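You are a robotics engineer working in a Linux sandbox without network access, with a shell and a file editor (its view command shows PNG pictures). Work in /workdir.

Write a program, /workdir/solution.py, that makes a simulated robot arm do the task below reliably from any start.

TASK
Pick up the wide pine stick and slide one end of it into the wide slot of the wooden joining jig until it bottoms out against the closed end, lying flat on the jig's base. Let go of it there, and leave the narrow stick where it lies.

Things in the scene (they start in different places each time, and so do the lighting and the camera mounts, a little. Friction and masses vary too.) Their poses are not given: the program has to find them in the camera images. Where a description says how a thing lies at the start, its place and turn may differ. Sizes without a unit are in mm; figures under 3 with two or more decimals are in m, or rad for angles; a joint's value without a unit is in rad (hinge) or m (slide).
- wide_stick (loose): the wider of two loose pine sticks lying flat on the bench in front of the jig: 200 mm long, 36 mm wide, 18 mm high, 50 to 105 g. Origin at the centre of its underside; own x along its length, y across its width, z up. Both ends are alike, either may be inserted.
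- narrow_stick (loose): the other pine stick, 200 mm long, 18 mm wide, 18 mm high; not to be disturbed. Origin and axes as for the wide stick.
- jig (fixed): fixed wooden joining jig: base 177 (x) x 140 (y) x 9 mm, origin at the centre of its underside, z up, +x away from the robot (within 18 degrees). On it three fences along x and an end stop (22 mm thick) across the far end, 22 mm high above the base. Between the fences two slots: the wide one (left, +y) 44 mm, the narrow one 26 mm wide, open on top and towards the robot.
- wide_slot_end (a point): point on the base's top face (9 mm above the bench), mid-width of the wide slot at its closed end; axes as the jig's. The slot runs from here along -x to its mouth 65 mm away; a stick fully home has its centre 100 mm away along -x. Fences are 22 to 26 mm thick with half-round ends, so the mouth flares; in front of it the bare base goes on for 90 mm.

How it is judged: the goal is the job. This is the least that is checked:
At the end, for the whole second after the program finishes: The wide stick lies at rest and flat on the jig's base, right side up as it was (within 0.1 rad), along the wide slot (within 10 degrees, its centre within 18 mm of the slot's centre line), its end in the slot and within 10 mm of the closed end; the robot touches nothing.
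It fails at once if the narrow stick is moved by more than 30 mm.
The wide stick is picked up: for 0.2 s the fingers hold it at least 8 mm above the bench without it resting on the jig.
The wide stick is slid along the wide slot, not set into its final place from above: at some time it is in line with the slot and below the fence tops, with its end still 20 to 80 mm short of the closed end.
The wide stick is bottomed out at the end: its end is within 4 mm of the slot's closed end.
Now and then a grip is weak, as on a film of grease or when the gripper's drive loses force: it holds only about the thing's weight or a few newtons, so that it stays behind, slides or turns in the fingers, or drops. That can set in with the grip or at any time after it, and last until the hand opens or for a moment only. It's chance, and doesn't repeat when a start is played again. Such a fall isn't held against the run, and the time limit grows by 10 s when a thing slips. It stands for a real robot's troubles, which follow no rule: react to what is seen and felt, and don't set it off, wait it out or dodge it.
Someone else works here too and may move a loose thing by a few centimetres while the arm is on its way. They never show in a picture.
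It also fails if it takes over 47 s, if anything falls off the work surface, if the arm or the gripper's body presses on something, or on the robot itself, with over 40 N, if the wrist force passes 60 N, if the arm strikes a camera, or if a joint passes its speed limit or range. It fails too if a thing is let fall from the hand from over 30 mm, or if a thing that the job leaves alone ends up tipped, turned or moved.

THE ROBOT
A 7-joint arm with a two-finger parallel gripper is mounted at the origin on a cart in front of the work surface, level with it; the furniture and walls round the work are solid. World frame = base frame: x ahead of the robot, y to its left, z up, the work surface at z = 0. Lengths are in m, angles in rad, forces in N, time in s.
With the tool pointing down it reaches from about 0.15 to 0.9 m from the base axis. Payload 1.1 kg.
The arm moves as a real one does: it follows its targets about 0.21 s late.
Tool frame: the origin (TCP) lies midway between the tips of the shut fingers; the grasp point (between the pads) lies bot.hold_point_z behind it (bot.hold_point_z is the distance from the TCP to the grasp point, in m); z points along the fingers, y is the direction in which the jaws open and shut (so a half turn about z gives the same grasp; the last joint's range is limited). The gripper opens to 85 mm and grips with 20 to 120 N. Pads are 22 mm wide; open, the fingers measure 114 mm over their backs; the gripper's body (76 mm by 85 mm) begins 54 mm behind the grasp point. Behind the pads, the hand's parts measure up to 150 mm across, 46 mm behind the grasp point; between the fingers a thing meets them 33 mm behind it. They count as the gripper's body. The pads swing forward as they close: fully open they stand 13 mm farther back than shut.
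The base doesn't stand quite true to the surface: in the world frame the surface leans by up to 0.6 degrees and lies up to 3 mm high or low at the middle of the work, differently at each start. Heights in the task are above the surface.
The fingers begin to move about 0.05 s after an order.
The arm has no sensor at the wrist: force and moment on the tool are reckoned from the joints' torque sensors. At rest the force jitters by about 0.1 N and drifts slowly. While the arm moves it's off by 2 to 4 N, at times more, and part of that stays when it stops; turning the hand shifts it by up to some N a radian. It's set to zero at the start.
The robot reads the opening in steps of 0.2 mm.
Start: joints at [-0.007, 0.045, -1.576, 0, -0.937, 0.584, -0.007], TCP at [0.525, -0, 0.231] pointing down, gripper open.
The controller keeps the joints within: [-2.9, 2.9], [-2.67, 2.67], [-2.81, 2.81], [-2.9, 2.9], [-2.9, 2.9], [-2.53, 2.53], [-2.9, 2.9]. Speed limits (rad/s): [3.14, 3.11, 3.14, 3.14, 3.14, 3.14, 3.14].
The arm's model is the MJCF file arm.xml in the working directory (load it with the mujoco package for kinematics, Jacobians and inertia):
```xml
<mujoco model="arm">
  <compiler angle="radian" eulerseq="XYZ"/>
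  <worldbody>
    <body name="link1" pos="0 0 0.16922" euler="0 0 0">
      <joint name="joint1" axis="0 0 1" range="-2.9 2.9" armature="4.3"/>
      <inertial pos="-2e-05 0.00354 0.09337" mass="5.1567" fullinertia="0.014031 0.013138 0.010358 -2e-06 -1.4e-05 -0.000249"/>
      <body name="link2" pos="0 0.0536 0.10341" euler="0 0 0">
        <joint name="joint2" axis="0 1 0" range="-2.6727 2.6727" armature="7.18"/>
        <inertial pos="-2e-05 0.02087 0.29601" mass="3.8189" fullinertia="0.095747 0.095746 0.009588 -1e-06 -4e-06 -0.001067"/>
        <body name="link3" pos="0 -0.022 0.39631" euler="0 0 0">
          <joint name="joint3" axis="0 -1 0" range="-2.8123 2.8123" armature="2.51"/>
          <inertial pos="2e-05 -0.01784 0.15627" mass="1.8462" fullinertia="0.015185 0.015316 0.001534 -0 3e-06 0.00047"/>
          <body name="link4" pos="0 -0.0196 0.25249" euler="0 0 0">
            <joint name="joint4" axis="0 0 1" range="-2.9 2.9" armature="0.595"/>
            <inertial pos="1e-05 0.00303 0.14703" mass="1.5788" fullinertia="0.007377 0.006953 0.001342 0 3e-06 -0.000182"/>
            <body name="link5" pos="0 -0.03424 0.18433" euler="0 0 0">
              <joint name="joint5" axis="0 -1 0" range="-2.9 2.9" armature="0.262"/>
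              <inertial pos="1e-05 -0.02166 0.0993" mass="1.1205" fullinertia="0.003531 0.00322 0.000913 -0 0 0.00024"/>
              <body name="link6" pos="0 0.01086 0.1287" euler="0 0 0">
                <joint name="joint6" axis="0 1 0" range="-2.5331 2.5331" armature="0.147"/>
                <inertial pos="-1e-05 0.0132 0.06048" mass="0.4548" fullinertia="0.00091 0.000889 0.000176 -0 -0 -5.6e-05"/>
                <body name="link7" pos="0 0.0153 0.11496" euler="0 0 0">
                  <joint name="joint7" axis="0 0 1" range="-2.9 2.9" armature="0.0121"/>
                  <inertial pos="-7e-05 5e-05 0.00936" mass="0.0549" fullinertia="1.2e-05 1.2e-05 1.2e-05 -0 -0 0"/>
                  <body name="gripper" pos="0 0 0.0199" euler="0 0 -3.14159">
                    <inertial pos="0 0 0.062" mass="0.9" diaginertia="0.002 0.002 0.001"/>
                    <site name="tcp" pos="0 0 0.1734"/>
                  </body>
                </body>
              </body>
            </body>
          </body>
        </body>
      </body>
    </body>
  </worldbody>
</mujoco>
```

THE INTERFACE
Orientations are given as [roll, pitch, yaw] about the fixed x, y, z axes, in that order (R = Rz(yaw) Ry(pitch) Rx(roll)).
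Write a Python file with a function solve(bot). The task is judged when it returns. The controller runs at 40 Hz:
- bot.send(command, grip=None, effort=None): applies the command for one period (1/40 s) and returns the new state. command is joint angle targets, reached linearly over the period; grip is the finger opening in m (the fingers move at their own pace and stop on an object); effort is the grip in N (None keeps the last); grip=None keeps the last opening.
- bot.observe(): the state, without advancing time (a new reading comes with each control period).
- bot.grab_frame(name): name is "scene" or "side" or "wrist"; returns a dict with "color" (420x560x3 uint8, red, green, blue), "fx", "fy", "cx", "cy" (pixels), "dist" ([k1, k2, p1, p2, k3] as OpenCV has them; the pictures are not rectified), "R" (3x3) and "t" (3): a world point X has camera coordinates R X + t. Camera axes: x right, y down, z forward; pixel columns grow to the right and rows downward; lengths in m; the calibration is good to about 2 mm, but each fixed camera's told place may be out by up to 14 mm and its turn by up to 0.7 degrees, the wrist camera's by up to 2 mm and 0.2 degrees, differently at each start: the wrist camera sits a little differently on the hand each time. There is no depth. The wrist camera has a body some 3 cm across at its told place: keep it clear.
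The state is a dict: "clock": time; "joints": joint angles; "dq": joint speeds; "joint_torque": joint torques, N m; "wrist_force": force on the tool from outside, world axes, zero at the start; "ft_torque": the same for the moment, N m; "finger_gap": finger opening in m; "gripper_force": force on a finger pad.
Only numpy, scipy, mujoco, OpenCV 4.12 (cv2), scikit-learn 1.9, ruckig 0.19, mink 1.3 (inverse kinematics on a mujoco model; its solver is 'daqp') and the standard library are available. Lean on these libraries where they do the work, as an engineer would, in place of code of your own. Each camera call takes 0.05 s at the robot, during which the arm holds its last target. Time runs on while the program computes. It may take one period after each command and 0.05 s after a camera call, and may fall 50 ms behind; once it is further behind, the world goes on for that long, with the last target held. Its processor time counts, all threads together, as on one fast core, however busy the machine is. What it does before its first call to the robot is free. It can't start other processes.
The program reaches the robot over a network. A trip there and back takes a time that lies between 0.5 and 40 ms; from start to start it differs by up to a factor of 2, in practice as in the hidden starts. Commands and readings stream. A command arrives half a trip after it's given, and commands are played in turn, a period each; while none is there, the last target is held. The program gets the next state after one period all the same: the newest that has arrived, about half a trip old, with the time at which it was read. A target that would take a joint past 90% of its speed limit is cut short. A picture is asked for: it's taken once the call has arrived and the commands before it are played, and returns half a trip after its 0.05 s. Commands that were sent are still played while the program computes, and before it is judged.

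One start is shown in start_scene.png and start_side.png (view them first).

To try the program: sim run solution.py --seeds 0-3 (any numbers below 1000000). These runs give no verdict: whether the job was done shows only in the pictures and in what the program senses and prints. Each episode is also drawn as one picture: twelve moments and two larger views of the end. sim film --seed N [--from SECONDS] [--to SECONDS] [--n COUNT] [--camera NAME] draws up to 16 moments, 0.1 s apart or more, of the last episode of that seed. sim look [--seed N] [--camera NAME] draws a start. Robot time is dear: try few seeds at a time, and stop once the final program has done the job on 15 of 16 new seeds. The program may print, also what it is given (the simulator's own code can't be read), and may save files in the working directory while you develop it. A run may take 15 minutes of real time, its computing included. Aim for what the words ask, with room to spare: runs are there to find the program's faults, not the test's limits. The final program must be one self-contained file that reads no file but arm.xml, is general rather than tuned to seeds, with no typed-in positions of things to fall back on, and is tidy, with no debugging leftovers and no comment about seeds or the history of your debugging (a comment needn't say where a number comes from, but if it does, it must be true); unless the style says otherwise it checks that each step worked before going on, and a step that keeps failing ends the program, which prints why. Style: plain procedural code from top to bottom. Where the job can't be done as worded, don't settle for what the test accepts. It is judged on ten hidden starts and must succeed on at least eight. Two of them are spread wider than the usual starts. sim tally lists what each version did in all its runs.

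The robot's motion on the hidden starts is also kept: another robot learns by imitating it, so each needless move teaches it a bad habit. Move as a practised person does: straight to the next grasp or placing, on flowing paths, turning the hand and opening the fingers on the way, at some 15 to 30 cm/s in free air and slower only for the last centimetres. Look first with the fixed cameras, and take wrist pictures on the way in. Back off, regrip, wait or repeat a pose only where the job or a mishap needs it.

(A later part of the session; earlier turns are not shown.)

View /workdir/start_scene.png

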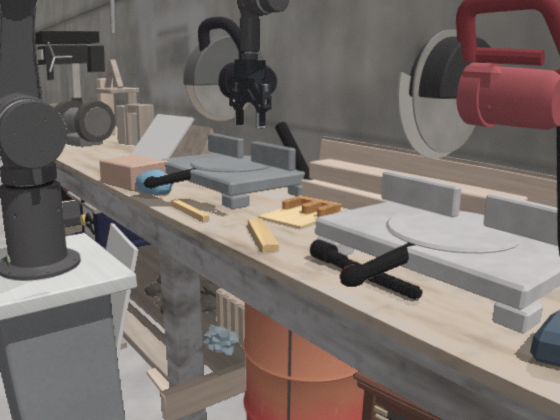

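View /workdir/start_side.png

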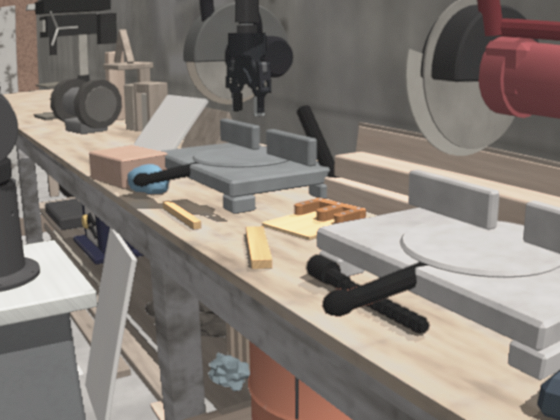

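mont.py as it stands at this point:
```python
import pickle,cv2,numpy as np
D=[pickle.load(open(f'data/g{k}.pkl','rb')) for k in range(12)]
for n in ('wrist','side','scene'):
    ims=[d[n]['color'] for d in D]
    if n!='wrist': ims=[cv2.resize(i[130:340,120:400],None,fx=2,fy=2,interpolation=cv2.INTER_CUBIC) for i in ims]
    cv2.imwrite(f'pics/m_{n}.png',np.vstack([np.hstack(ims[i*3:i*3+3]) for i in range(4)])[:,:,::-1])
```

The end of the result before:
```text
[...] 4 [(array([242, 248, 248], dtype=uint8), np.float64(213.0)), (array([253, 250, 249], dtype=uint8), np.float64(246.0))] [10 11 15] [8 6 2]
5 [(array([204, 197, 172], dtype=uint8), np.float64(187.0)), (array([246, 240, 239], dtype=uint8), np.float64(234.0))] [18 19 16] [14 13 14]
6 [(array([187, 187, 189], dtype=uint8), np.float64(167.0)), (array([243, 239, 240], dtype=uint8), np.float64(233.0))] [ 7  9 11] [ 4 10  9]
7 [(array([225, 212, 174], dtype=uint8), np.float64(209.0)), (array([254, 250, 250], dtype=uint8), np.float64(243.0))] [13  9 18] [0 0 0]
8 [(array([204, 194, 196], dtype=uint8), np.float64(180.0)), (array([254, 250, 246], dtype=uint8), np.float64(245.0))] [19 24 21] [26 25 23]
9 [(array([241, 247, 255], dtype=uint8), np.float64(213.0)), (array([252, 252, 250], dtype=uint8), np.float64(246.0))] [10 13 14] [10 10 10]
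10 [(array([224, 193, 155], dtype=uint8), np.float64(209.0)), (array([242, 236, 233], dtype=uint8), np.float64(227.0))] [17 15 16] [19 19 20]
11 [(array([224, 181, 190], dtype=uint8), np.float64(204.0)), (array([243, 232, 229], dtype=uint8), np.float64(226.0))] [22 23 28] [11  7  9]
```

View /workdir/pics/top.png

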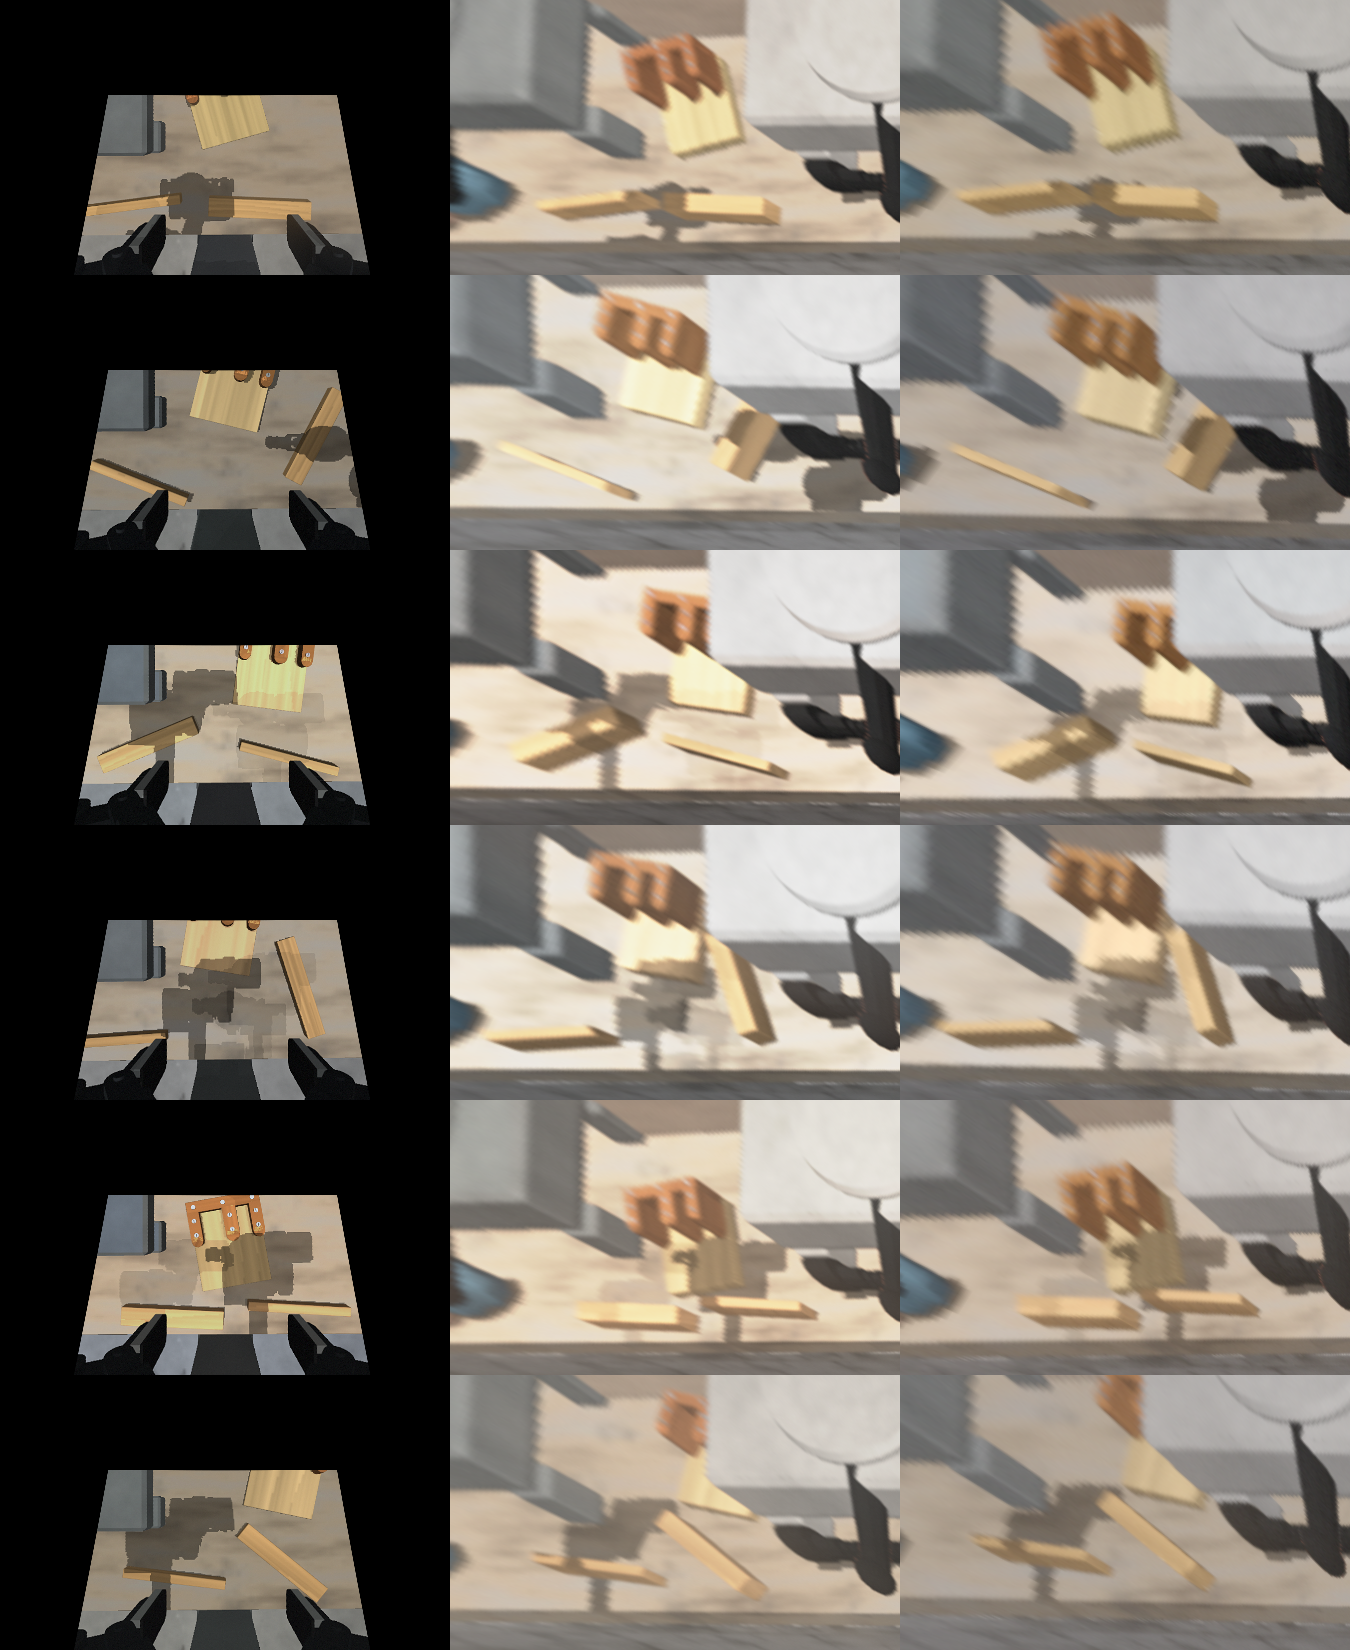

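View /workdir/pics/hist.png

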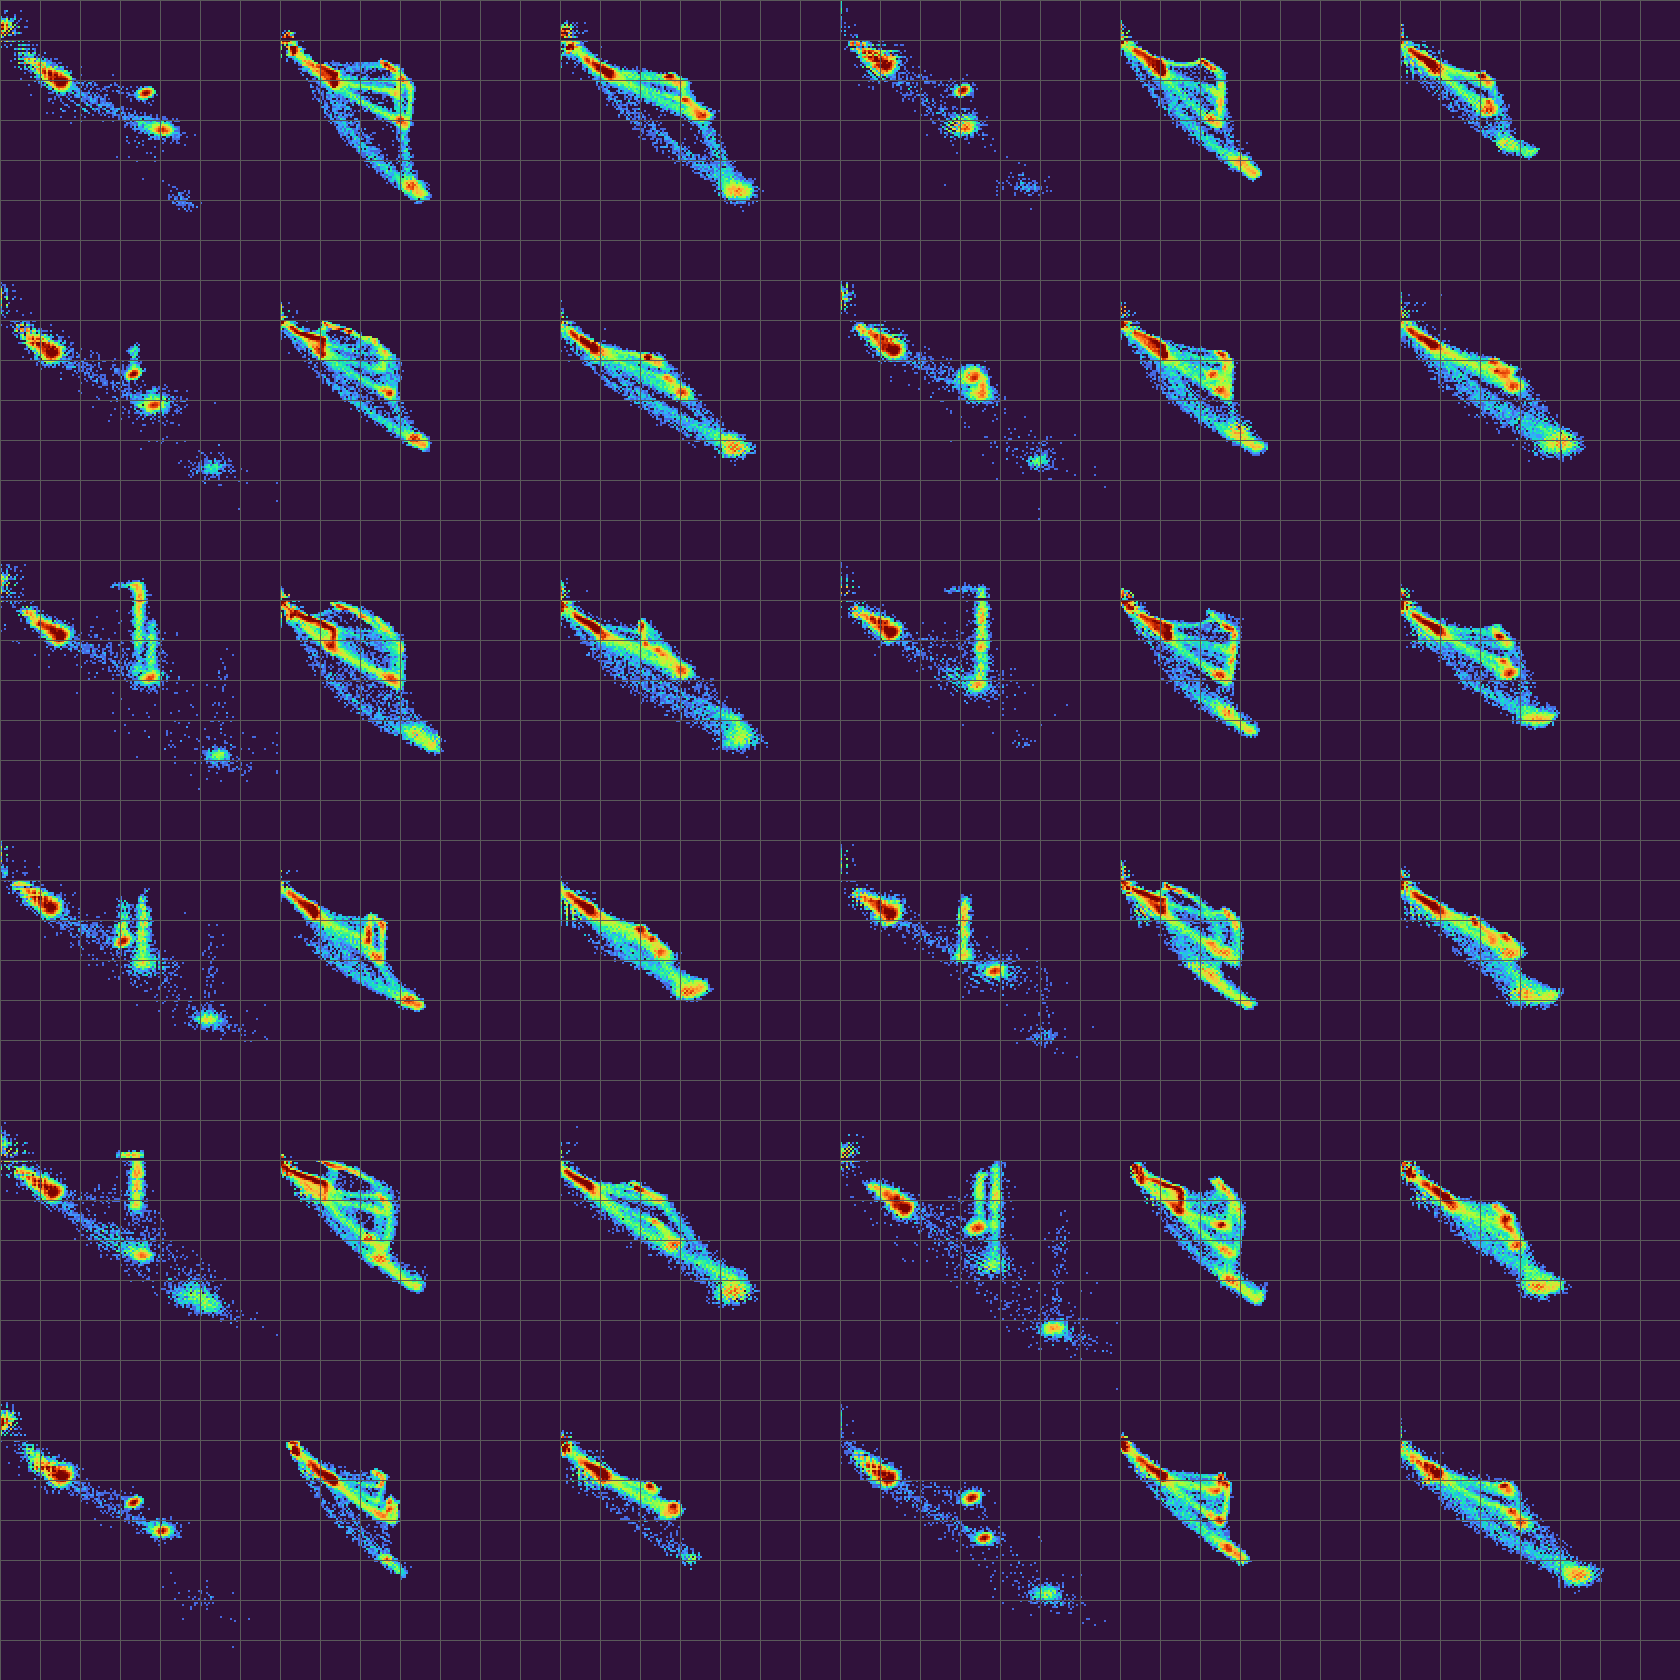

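```bash
cd /workdir; cat > part1.py <<'E'
"""Pick up the wide pine stick and slide it home in the wide slot of the jig.

A pose is [x, y, z, yaw, pitch] (positive pitch is nose down) or its 4x4 matrix.
The hand's frame has its origin at the TCP, z up and x towards the wrist camera.
"""
import cv2
import mink
import mujoco
import numpy as np
from ruckig import InputParameter, Ruckig, Trajectory
from scipy.interpolate import BSpline
from scipy.spatial import cKDTree
from scipy.spatial.transform import Rotation

# The things.
LENGTH, WIDE, NARROW, HEIGHT = 0.200, 0.036, 0.018, 0.018
BASE_X, BASE_Y, BASE_TOP, FENCE_TOP = 0.0885, 0.070, 0.009, 0.031
SLOT_END_X, SLOT_Y, SLOT_DEPTH = 0.0665, 0.026, 0.065
FENCES = [(0.059, 0.011), (-0.009, 0.013), (-0.059, 0.011)]  # centre line, half thickness

# Top-down maps of the bench.
CELL = 0.004
LOG = np.log(np.arange(256, dtype=np.float32) + 4)


# ---------------------------------------------------------------- geometry

def matrix(pose):
    T = np.eye(4)
    T[:3, :3] = Rotation.from_euler("ZY", pose[3:5]).as_matrix()
    T[:3, 3] = pose[:3]
    return T


def vector(T, near_yaw=0.0):
    yaw = near_yaw + wrap(np.arctan2(T[1, 0], T[0, 0]) - near_yaw)
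    return np.array([*T[:3, 3], yaw, -np.arcsin(T[2, 0])])


def wrap(angle):
    return (angle + np.pi) % (2 * np.pi) - np.pi


def shift(x=0.0, y=0.0, z=0.0, yaw=0.0, pitch=0.0):
    return matrix([x, y, z, yaw, pitch])


def apply(T, points):
    return np.asarray(points) @ T[:3, :3].T + T[:3, 3]


def prism(corners, bottom, top):
    return np.array([(x, y, z) for z in (bottom, top) for x, y in corners])


def box(x0, x1, half_width, bottom, top):
    return prism([(x0, -half_width), (x1, -half_width), (x1, half_width), (x0, half_width)], bottom, top)


def fence(y, radius):
    centre = SLOT_END_X - SLOT_DEPTH + radius
    tip = [(centre - radius * np.sin(a), y + radius * np.cos(a)) for a in np.linspace(0, np.pi, 7)]
    return prism(tip + [(BASE_X, y - radius), (BASE_X, y + radius)], BASE_TOP, FENCE_TOP)


# Each thing is a list of convex parts; a part may hide the outline of those before it.
WIDE_STICK = [box(-LENGTH / 2, LENGTH / 2, WIDE / 2, 0, HEIGHT)]
NARROW_STICK = [box(-LENGTH / 2, LENGTH / 2, NARROW / 2, 0, HEIGHT)]
JIG = ([box(-BASE_X, BASE_X, BASE_Y, 0, BASE_TOP), box(SLOT_END_X, BASE_X, BASE_Y, BASE_TOP, FENCE_TOP)]
       + [fence(y, radius) for y, radius in FENCES])


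def placed(thing, T):
    return [apply(T, part) for part in thing]


# ---------------------------------------------------------------- pictures

def prepare(frame):
    """Add colour ratios, which shadows leave alone, and pixel classes to a camera frame."""
    rgb = cv2.GaussianBlur(frame["color"], (3, 3), 0.7)
    r, g, b = cv2.split(cv2.LUT(rgb, LOG))
    yellow = g - b
    dark = r < LOG[38]
    grey = (r - b < 0.03) & ~dark
    bench = np.median(yellow[::4, ::4][~(dark | grey)[::4, ::4] & (yellow[::4, ::4] < 0.25)])
    hidden = dark | grey & (r < LOG[110])
    wood = np.clip((yellow - bench - 0.1) / 0.04, -1, 1)
    wood[dark | grey] = 0
    return dict(frame, R=np.array(frame["R"]), t=np.array(frame["t"]), wood=wood,
                grey=grey.astype(np.float32), hidden=cv2.dilate(hidden.astype(np.float32), None),
                features=cv2.merge([yellow, 0.7 * (r - g), 0.1 * g]))


def project(view, points):
    """Pixels of world points. The radial term is held constant far outside the picture."""
    p = points @ view["R"].T + view["t"]
    n = p[..., :2] / np.maximum(p[..., 2:], 0.01)
    r2 = np.minimum((n * n).sum(-1, keepdims=True), 1.0)
    n = n * (1 + view["dist"][0] * r2 + view["dist"][1] * r2 * r2)
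    return n * [view["fx"], view["fy"]] + [view["cx"], view["cy"]]


def sample(image, pixels, outside=0.0):
    return cv2.remap(image, pixels.astype(np.float32), None, cv2.INTER_LINEAR, borderValue=outside)


def silhouette(view, parts, grow):
    mask = np.zeros(view["wood"].shape, np.uint8)
    for part in parts:
        cv2.fillConvexPoly(mask, cv2.convexHull(np.round(project(view, part)).astype(np.int32)), 1)
    return cv2.dilate(mask, None, iterations=grow) > 0


def make_grid(centre, half_x, half_y):
    xs = centre[0] + np.arange(-half_x, half_x, CELL)
    ys = centre[1] + np.arange(-half_y, half_y, CELL)
    return np.stack(np.meshgrid(xs, ys, [0.0], indexing="ij"), -1)[:, :, 0]


def wood_map(view, grid, height=0.0, ignore=()):
    """Top-down evidence of a stick-high wooden thing: +1 for, -1 against, 0 unseen."""
    wood = np.where(silhouette(view, ignore, 3), np.float32(0), view["wood"]) if len(ignore) else view["wood"]
    return np.minimum(*[sample(wood, project(view, grid + [0, 0, height + z])) for z in (0.005, 0.014)])


def search(evidence, grid, length, width, yaws, near=None):
    """The best place for a rectangle on a top-down map, and the share of it that is seen as wood."""
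    reach = int(np.hypot(length, width) / 2 / CELL) + 4
    u, v = np.mgrid[-reach:reach + 1, -reach:reach + 1] * CELL
    clutter = np.maximum(evidence, 0)
    pull = 0 if near is None else 0.3 * np.linalg.norm(grid[..., :2] - near[:2, 3], axis=-1)
    best = (-np.inf, None)
    for yaw in yaws:
        c, s = np.cos(yaw), np.sin(yaw)
        out = np.maximum(abs(c * u + s * v) - length / 2, abs(c * v - s * u) - width / 2)
        inside = np.clip(0.5 - out / CELL, 0, 1).astype(np.float32)
        ring = ((out > CELL) & (out < 3 * CELL)).astype(np.float32)
        score = (cv2.filter2D(evidence, -1, inside, borderType=cv2.BORDER_CONSTANT)
                 - cv2.filter2D(clutter, -1, ring, borderType=cv2.BORDER_CONSTANT)) / inside.sum() - pull
        cell = np.unravel_index(score.argmax(), score.shape)
        if score[cell] > best[0]:
            best = (score[cell], shift(*grid[cell], yaw))
    return best[1], best[0]


def outline(view, thing, T, covers):
    """Points on a thing's visible outline, in its own frame, and their outward normals in the picture."""
    points, normals = [], []
    parts = placed(thing, T)
    for i, part in enumerate(thing):
        pixels = project(view, parts[i])
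        a = cv2.convexHull(pixels.astype(np.float32), returnPoints=False).ravel()
        b = np.roll(a, -1)
        counts = np.round(np.linalg.norm(part[b] - part[a], axis=1) / 0.004).astype(int)
        along = np.concatenate([(np.arange(n) + 0.5) / n for n in counts if n])[:, None]
        a, b = np.repeat(a, counts), np.repeat(b, counts)
        p = part[a] + along * (part[b] - part[a])
        here = project(view, apply(T, p))
        tangent = project(view, apply(T, p + 0.01 * (part[b] - part[a]))) - here
        normal = tangent[:, ::-1] * [1, -1] / (np.linalg.norm(tangent, axis=1, keepdims=True) + 1e-12)
        keep = np.ones(len(p), bool)
        for other in parts[1:i] + parts[i + 1:] + list(covers):
            hull = cv2.convexHull(project(view, other).astype(np.float32))[:, 0]
            side = np.roll(hull, -1, 0) - hull
            side = side[:, ::-1] * [1, -1] / np.linalg.norm(side, axis=1, keepdims=True)
            keep &= (here @ side.T - (hull * side).sum(1)).max(1) > 2
        points.append(p[keep])
        normals.append(normal[keep])
    return np.concatenate(points), np.concatenate(normals)


def find_edges(view, pixels, normals, reach):
    """Offset along each normal of the clearest colour step, and its strength (0 where unseen)."""
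    steps = np.arange(-reach - 3, reach + 4)
    lines = pixels[:, None] + steps[:, None] * normals[:, None]
    f = sample(view["features"], lines)
    blocked = sample(view["hidden"], lines, 1.0).max(1) > 0.2
    step = np.linalg.norm(f[:, 4:] + 2 * f[:, 3:-1] - 2 * f[:, 1:-3] - f[:, :-4], axis=-1) / 3
    k = 1 + (step * (1 - 0.4 * (steps[2:-2] / reach) ** 2))[:, 1:-1].argmax(1)
    before, peak, after = (step[np.arange(len(k)), k + d] for d in (-1, 0, 1))
    fraction = np.clip(0.5 * (after - before) / np.maximum(2 * peak - before - after, 1e-6), -1, 1)
    return steps[2:-2][k] + fraction, np.where(blocked, 0, peak)


def fit(views, thing, guess, sigma, reaches=(10, 5, 3), covers=()):
    """Pull a thing's outline onto the edges in the pictures.

    sigma is the doubt about each coordinate of the guess, in the thing's own frame. A sixth unknown
    takes up the bias by which outlines look too large or small. Returns the pose, the share of the
    visible outline that lies on an edge, and the points of it that do.
    """
    sigma = np.array([*sigma, 0.3])
    nudges = [matrix(row) for row in 1e-4 * np.eye(5)]
    x = np.zeros(6)
    for reach in reaches:
        T = guess @ matrix(x)
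        rows = []
        for view in views:
            points, normals = outline(view, thing, T, covers)
            pixels = project(view, apply(T, points))
            offset, strength = find_edges(view, pixels, normals, reach)
            slopes = [((project(view, apply(T @ N, points)) - pixels) * normals).sum(1) / 1e-4 for N in nudges]
            rows.append(np.column_stack([*slopes, np.ones(len(points)), offset - x[5], strength, points]))
        rows = np.concatenate(rows)
        rows = rows[rows[:, 7] > 0]
        J, error, strength = rows[:, :6], rows[:, 6], rows[:, 7]
        dx = np.zeros(6)
        for scale in np.geomspace(reach, 0.7, 5):
            weight = 0.5 * np.minimum(strength / 0.15, 1) ** 2 / (1 + ((error - J @ dx) / scale) ** 2)
            dx = np.linalg.solve(J.T * weight @ J + np.diag(sigma ** -2), J.T * weight @ error - x / sigma ** 2)
        x += dx
    on_edge = (abs(error - J @ dx) < 1.5) & (strength > 0.03)
    return guess @ matrix(x), on_edge.sum() / max(len(on_edge), 30), rows[on_edge, 8:]


def survey(fixed, wrist, centre):
    """First look: the jig, both sticks, and points on tall furniture that a carried stick must miss."""
    grid = make_grid(centre, 0.28, 0.44)
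    close = wood_map(wrist, grid)

    # The fixed cameras see the whole bench but are placed roughly: line them up with the wrist camera.
    margin = int(0.1 / CELL)
    offsets = []
    for view in fixed:
        padded = np.pad(np.maximum(wood_map(view, grid), 0), margin)
        match = cv2.matchTemplate(padded, close, cv2.TM_CCORR)
        i, j = np.unravel_index(match.argmax(), match.shape)
        offsets.append(CELL * np.array([i - margin, j - margin, 0]))
    for view, offset in zip(fixed, offsets):
        view["t"] = view["t"] + view["R"] @ offset

    def evidence(ignore):
        near = wood_map(wrist, grid, ignore=ignore)
        far = np.mean([wood_map(view, grid, ignore=ignore) for view in fixed], axis=0)
        return np.where(near != 0, near, 0.4 * far)

    jig, seen = search(evidence([]), grid, 2 * BASE_X, 2 * BASE_Y, np.radians(np.arange(-24, 25, 3)))
    jig, support, _ = fit([wrist], JIG, jig, [0.01, 0.01, 0.003, 0.05, 0.004], (14, 8, 4, 3))
    print('jig', vector(jig).round(4), seen, support, np.round(offsets,3).tolist())
    if seen < 0.15:
        raise RuntimeError("the jig is not in sight")
    known = placed(JIG, jig)
    sticks = []
    for name, thing, width in (("wide", WIDE_STICK, WIDE), ("narrow", NARROW_STICK, NARROW)):
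        stick, seen = search(evidence(known), grid, LENGTH, width, np.radians(np.arange(-90, 90, 4)))
        if seen < 0.08:
            raise RuntimeError(f"the {name} stick is not in sight")
        stick, support, _ = fit([wrist], thing, stick, [0.01, 0.005, 0.002, 0.04, 0.004])
        print(name, vector(stick).round(4), seen, support)
        sticks.append(stick)
        known = known + placed(thing, stick)

    # Furniture is grey; so is the floor, which shows on the robot's side of the bench.
    grey = sample(wrist["grey"], project(wrist, grid + [0, 0, 0.05])) > 0.5
    grey = cv2.morphologyEx(grey.astype(np.uint8), cv2.MORPH_OPEN, np.ones((5, 5))) > 0
    bench_edge = grid[np.argmax((close < -0.5).mean(1) > 0.2), 0, 0]
    furniture = grid[grey & (grid[..., 0] > bench_edge + 0.06)][:, :2]
    return jig, sticks[0], sticks[1], furniture
E
cat > t1.py <<'E'
import pickle,time
from part1 import *
cv2.setNumThreads(1)
def draw(im,v,thing,T,c):
    p,n=outline(v,thing,T,())
    for q,m in zip(project(v,apply(T,p)),n):
        if abs(q).max()<2000: cv2.circle(im,tuple(np.round(q*16).astype(int).tolist()),12,c,-1,cv2.LINE_AA,4)
if __name__=='__main__':
  ims=[]
  for k in range(12):
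    d=pickle.load(open(f'data/g{k}.pkl','rb')); t=time.process_time()
    w=prepare(d['wrist']); f=[prepare(d[n]) for n in('scene','side')]; t1=time.process_time()
    j,a,b,fu=survey(f,w,[.56,0]); print(k,'time',t1-t,time.process_time()-t1, fu.min(0))
    im=w['color'].copy(); draw(im,w,JIG,j,(0,0,255)); draw(im,w,WIDE_STICK,a,(255,0,0)); draw(im,w,NARROW_STICK,b,(0,255,0))
    for q in project(w,np.c_[fu,0*fu[:,0]+.05]): cv2.circle(im,tuple(q.astype(int).tolist()),0,(255,255,0))
    ims.append(im)
  cv2.imwrite('pics/o.png',np.vstack([np.hstack(ims[i*3:i*3+3]) for i in range(4)])[:,:,::-1])
  m=mujoco.MjModel.from_xml_path('arm.xml'); D=mujoco.MjData(m); D.qpos[:]=d['s']['joints']; mujoco.mj_forward(m,D); print(D.site_xpos,D.site_xmat.round(3))
E
OMP_NUM_THREADS=1 python t1.py
```

View /workdir/pics/o.png

```text
jig [ 6.557e-01  2.700e-03 -6.000e-04  2.741e-01  1.000e-04] 0.64928865 0.9891304347826086 [[0.008, -0.008, 0.0], [-0.004, -0.044, 0.0]]
wide [ 4.3630e-01 -6.6700e-02  1.4000e-03 -1.6113e+00 -1.2000e-03] 0.91700256 0.9523809523809523
narrow [ 4.4160e-01  1.8820e-01 -8.0000e-04 -1.4411e+00 -1.0000e-04] 0.80699366 1.0
0 time 0.013997150999999985 0.375180758 [ 0.384 -0.048]
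jig [ 0.6562 -0.0351  0.0024 -0.2834  0.    ] 0.5576285 1.0 [[0.032, 0.024, 0.0], [-0.012, -0.024, 0.0]]
wide [ 4.3500e-01 -1.7490e-01 -6.0000e-04  1.3546e+00 -0.0000e+00] 0.9259475 1.0
narrow [ 4.2520e-01  2.4860e-01 -2.0000e-04  1.3782e+00 -2.0000e-04] 0.5906087 1.0
1 time 0.015220260999999957 0.374931547 [0.544 0.108]
jig [ 6.38e-01 -1.69e-02  3.00e-04 -2.42e-01 -1.00e-04] 0.66185826 1.0 [[-0.004, 0.004, 0.0], [0.016, 0.028, 0.0]]
wide [ 5.295e-01 -1.793e-01 -1.400e-03 -4.858e-01 -2.000e-04] 0.929966 1.0
narrow [ 4.3670e-01  1.7010e-01 -1.0000e-04  1.1954e+00 -2.0000e-04] 0.8814733 1.0
2 time 0.007521106 0.366382231 [0.548 0.14 ]
jig [ 6.336e-01 -4.410e-02 -1.200e-03  5.230e-02 -5.000e-04] 0.6468705 1.0 [[-0.024, -0.024, 0.0], [-0.012, -0.036, 0.0]]
wide [ 4.7450e-01 -1.0610e-01 -2.0000e-03  1.4348e+00 -6.0000e-04] 0.94054484 1.0
narrow [ 4.5640e-01  1.5600e-01 -8.0000e-04 -1.3979e+00 -1.0000e-04] 0.8400845 1.0
3 time 0.005498314000000004 0.35543248400000005 [0.548 0.108]
jig [ 0.6215 -0.0941 -0.0024 -0.126  -0.    ] 0.6439422 1.0 [[-0.016, -0.02, 0.0], [0.004, 0.032, 0.0]]
wide [ 4.6350e-01  1.5200e-01  4.0000e-04 -1.1731e+00  1.2000e-03] 0.92058325 1.0
narrow [ 4.3520e-01 -1.2590e-01 -2.1000e-03  1.3126e+00 -8.0000e-04] 0.8558677 1.0
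4 time 0.006758865000000114 0.3615206180000001 [0.552 0.108]
jig [ 6.636e-01 -4.590e-02 -1.000e-04 -2.426e-01  1.000e-04] 0.5437227 0.9882352941176471 [[-0.004, 0.008, 0.0], [-0.004, -0.012, 0.0]]
wide [ 5.1990e-01 -1.3410e-01  8.0000e-04 -1.0974e+00 -9.0000e-04] 0.9672016 1.0
narrow [ 4.0250e-01  1.8780e-01 -7.0000e-04  1.5169e+00  0.0000e+00] 0.7340202 1.0
5 time 0.007553746000000139 0.36285989900000004 [0.548 0.14 ]
jig [ 0.5967 -0.0074  0.004  -0.0695  0.0011] 0.8198317 1.0 [[0.02, 0.04, 0.0], [0.024, 0.032, 0.0]]
wide [ 4.3790e-01  1.8550e-01 -8.0000e-04  1.3327e+00  1.0000e-04] 0.83844566 1.0
narrow [ 4.2830e-01 -1.4580e-01  1.6000e-03 -1.5973e+00 -1.5000e-03] 0.89288473 1.0
6 time 0.005050162999999941 0.35484657399999975 [0.548 0.14 ]
jig [ 6.469e-01  7.500e-03  9.000e-04 -1.573e-01  1.000e-04] 0.66079587 1.0 [[0.004, -0.004, 0.0], [0.0, 0.02, 0.0]]
wide [ 5.275e-01 -1.477e-01  3.000e-04  3.119e-01  6.000e-04] 0.97781616 1.0
narrow [ 4.2260e-01  2.1750e-01 -5.0000e-04 -1.5001e+00  1.0000e-04] 0.75296396 1.0
7 time 0.004826034000000146 0.35159030999999974 [0.548 0.136]
jig [ 5.712e-01 -4.700e-03  3.000e-04  1.725e-01  1.100e-03] 0.91370445 0.9711538461538461 [[0.012, 0.036, 0.0], [-0.016, -0.004, 0.0]]
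wide [ 4.5990e-01  2.4910e-01 -1.1000e-03 -1.3156e+00  3.0000e-04] 0.64532286 1.0
narrow [ 4.243e-01 -1.182e-01  8.000e-04  1.481e+00  1.000e-03] 0.8014441 1.0
8 time 0.005897174999999866 0.35138571100000027 [0.548 0.116]
jig [ 5.674e-01 -7.900e-03  1.000e-03  1.768e-01  4.000e-04] 0.9141785 1.0 [[0.004, -0.016, 0.0], [0.0, -0.032, 0.0]]
wide [ 4.1800e-01  1.0370e-01  6.0000e-04  1.5252e+00 -1.2000e-03] 0.83297247 1.0
narrow [ 4.3600e-01 -1.4490e-01  3.0000e-04  1.5151e+00  6.0000e-04] 0.9371517 1.0
9 time 0.004768313000000024 0.36064119800000016 [0.548 0.108]
jig [ 6.627e-01 -1.224e-01 -1.300e-03 -2.016e-01  2.000e-04] 0.3045069 1.0 [[0.036, 0.044, 0.0], [0.012, 0.04, 0.0]]
wide [ 4.773e-01 -1.116e-01  0.000e+00  8.847e-01  3.000e-04] 0.9457061 1.0
narrow [ 4.461e-01  1.000e-01  1.200e-03  1.451e+00 -1.000e-03] 0.8795548 1.0
10 time 0.005175094000000158 0.36383825999999964 [ 0.388 -0.048]
jig [ 6.142e-01 -1.510e-02 -2.300e-03 -2.780e-01 -3.000e-04] 0.74440855 1.0 [[-0.036, -0.04, 0.0], [0.008, 0.02, 0.0]]
wide [ 4.5300e-01  8.3500e-02 -2.7000e-03  1.4239e+00  5.0000e-04] 0.9274031 1.0
narrow [ 4.4790e-01 -1.5880e-01 -1.1000e-03 -1.3852e+00  0.0000e+00] 0.91876155 1.0
11 time 0.00756707599999995 0.36223037899999966 [0.548 0.136]
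[[5.24572221e-01 1.51963495e-05 2.30592929e-01]] [[ 1.    -0.    -0.001 -0.    -1.     0.    -0.001 -0.    -1.   ]]
```

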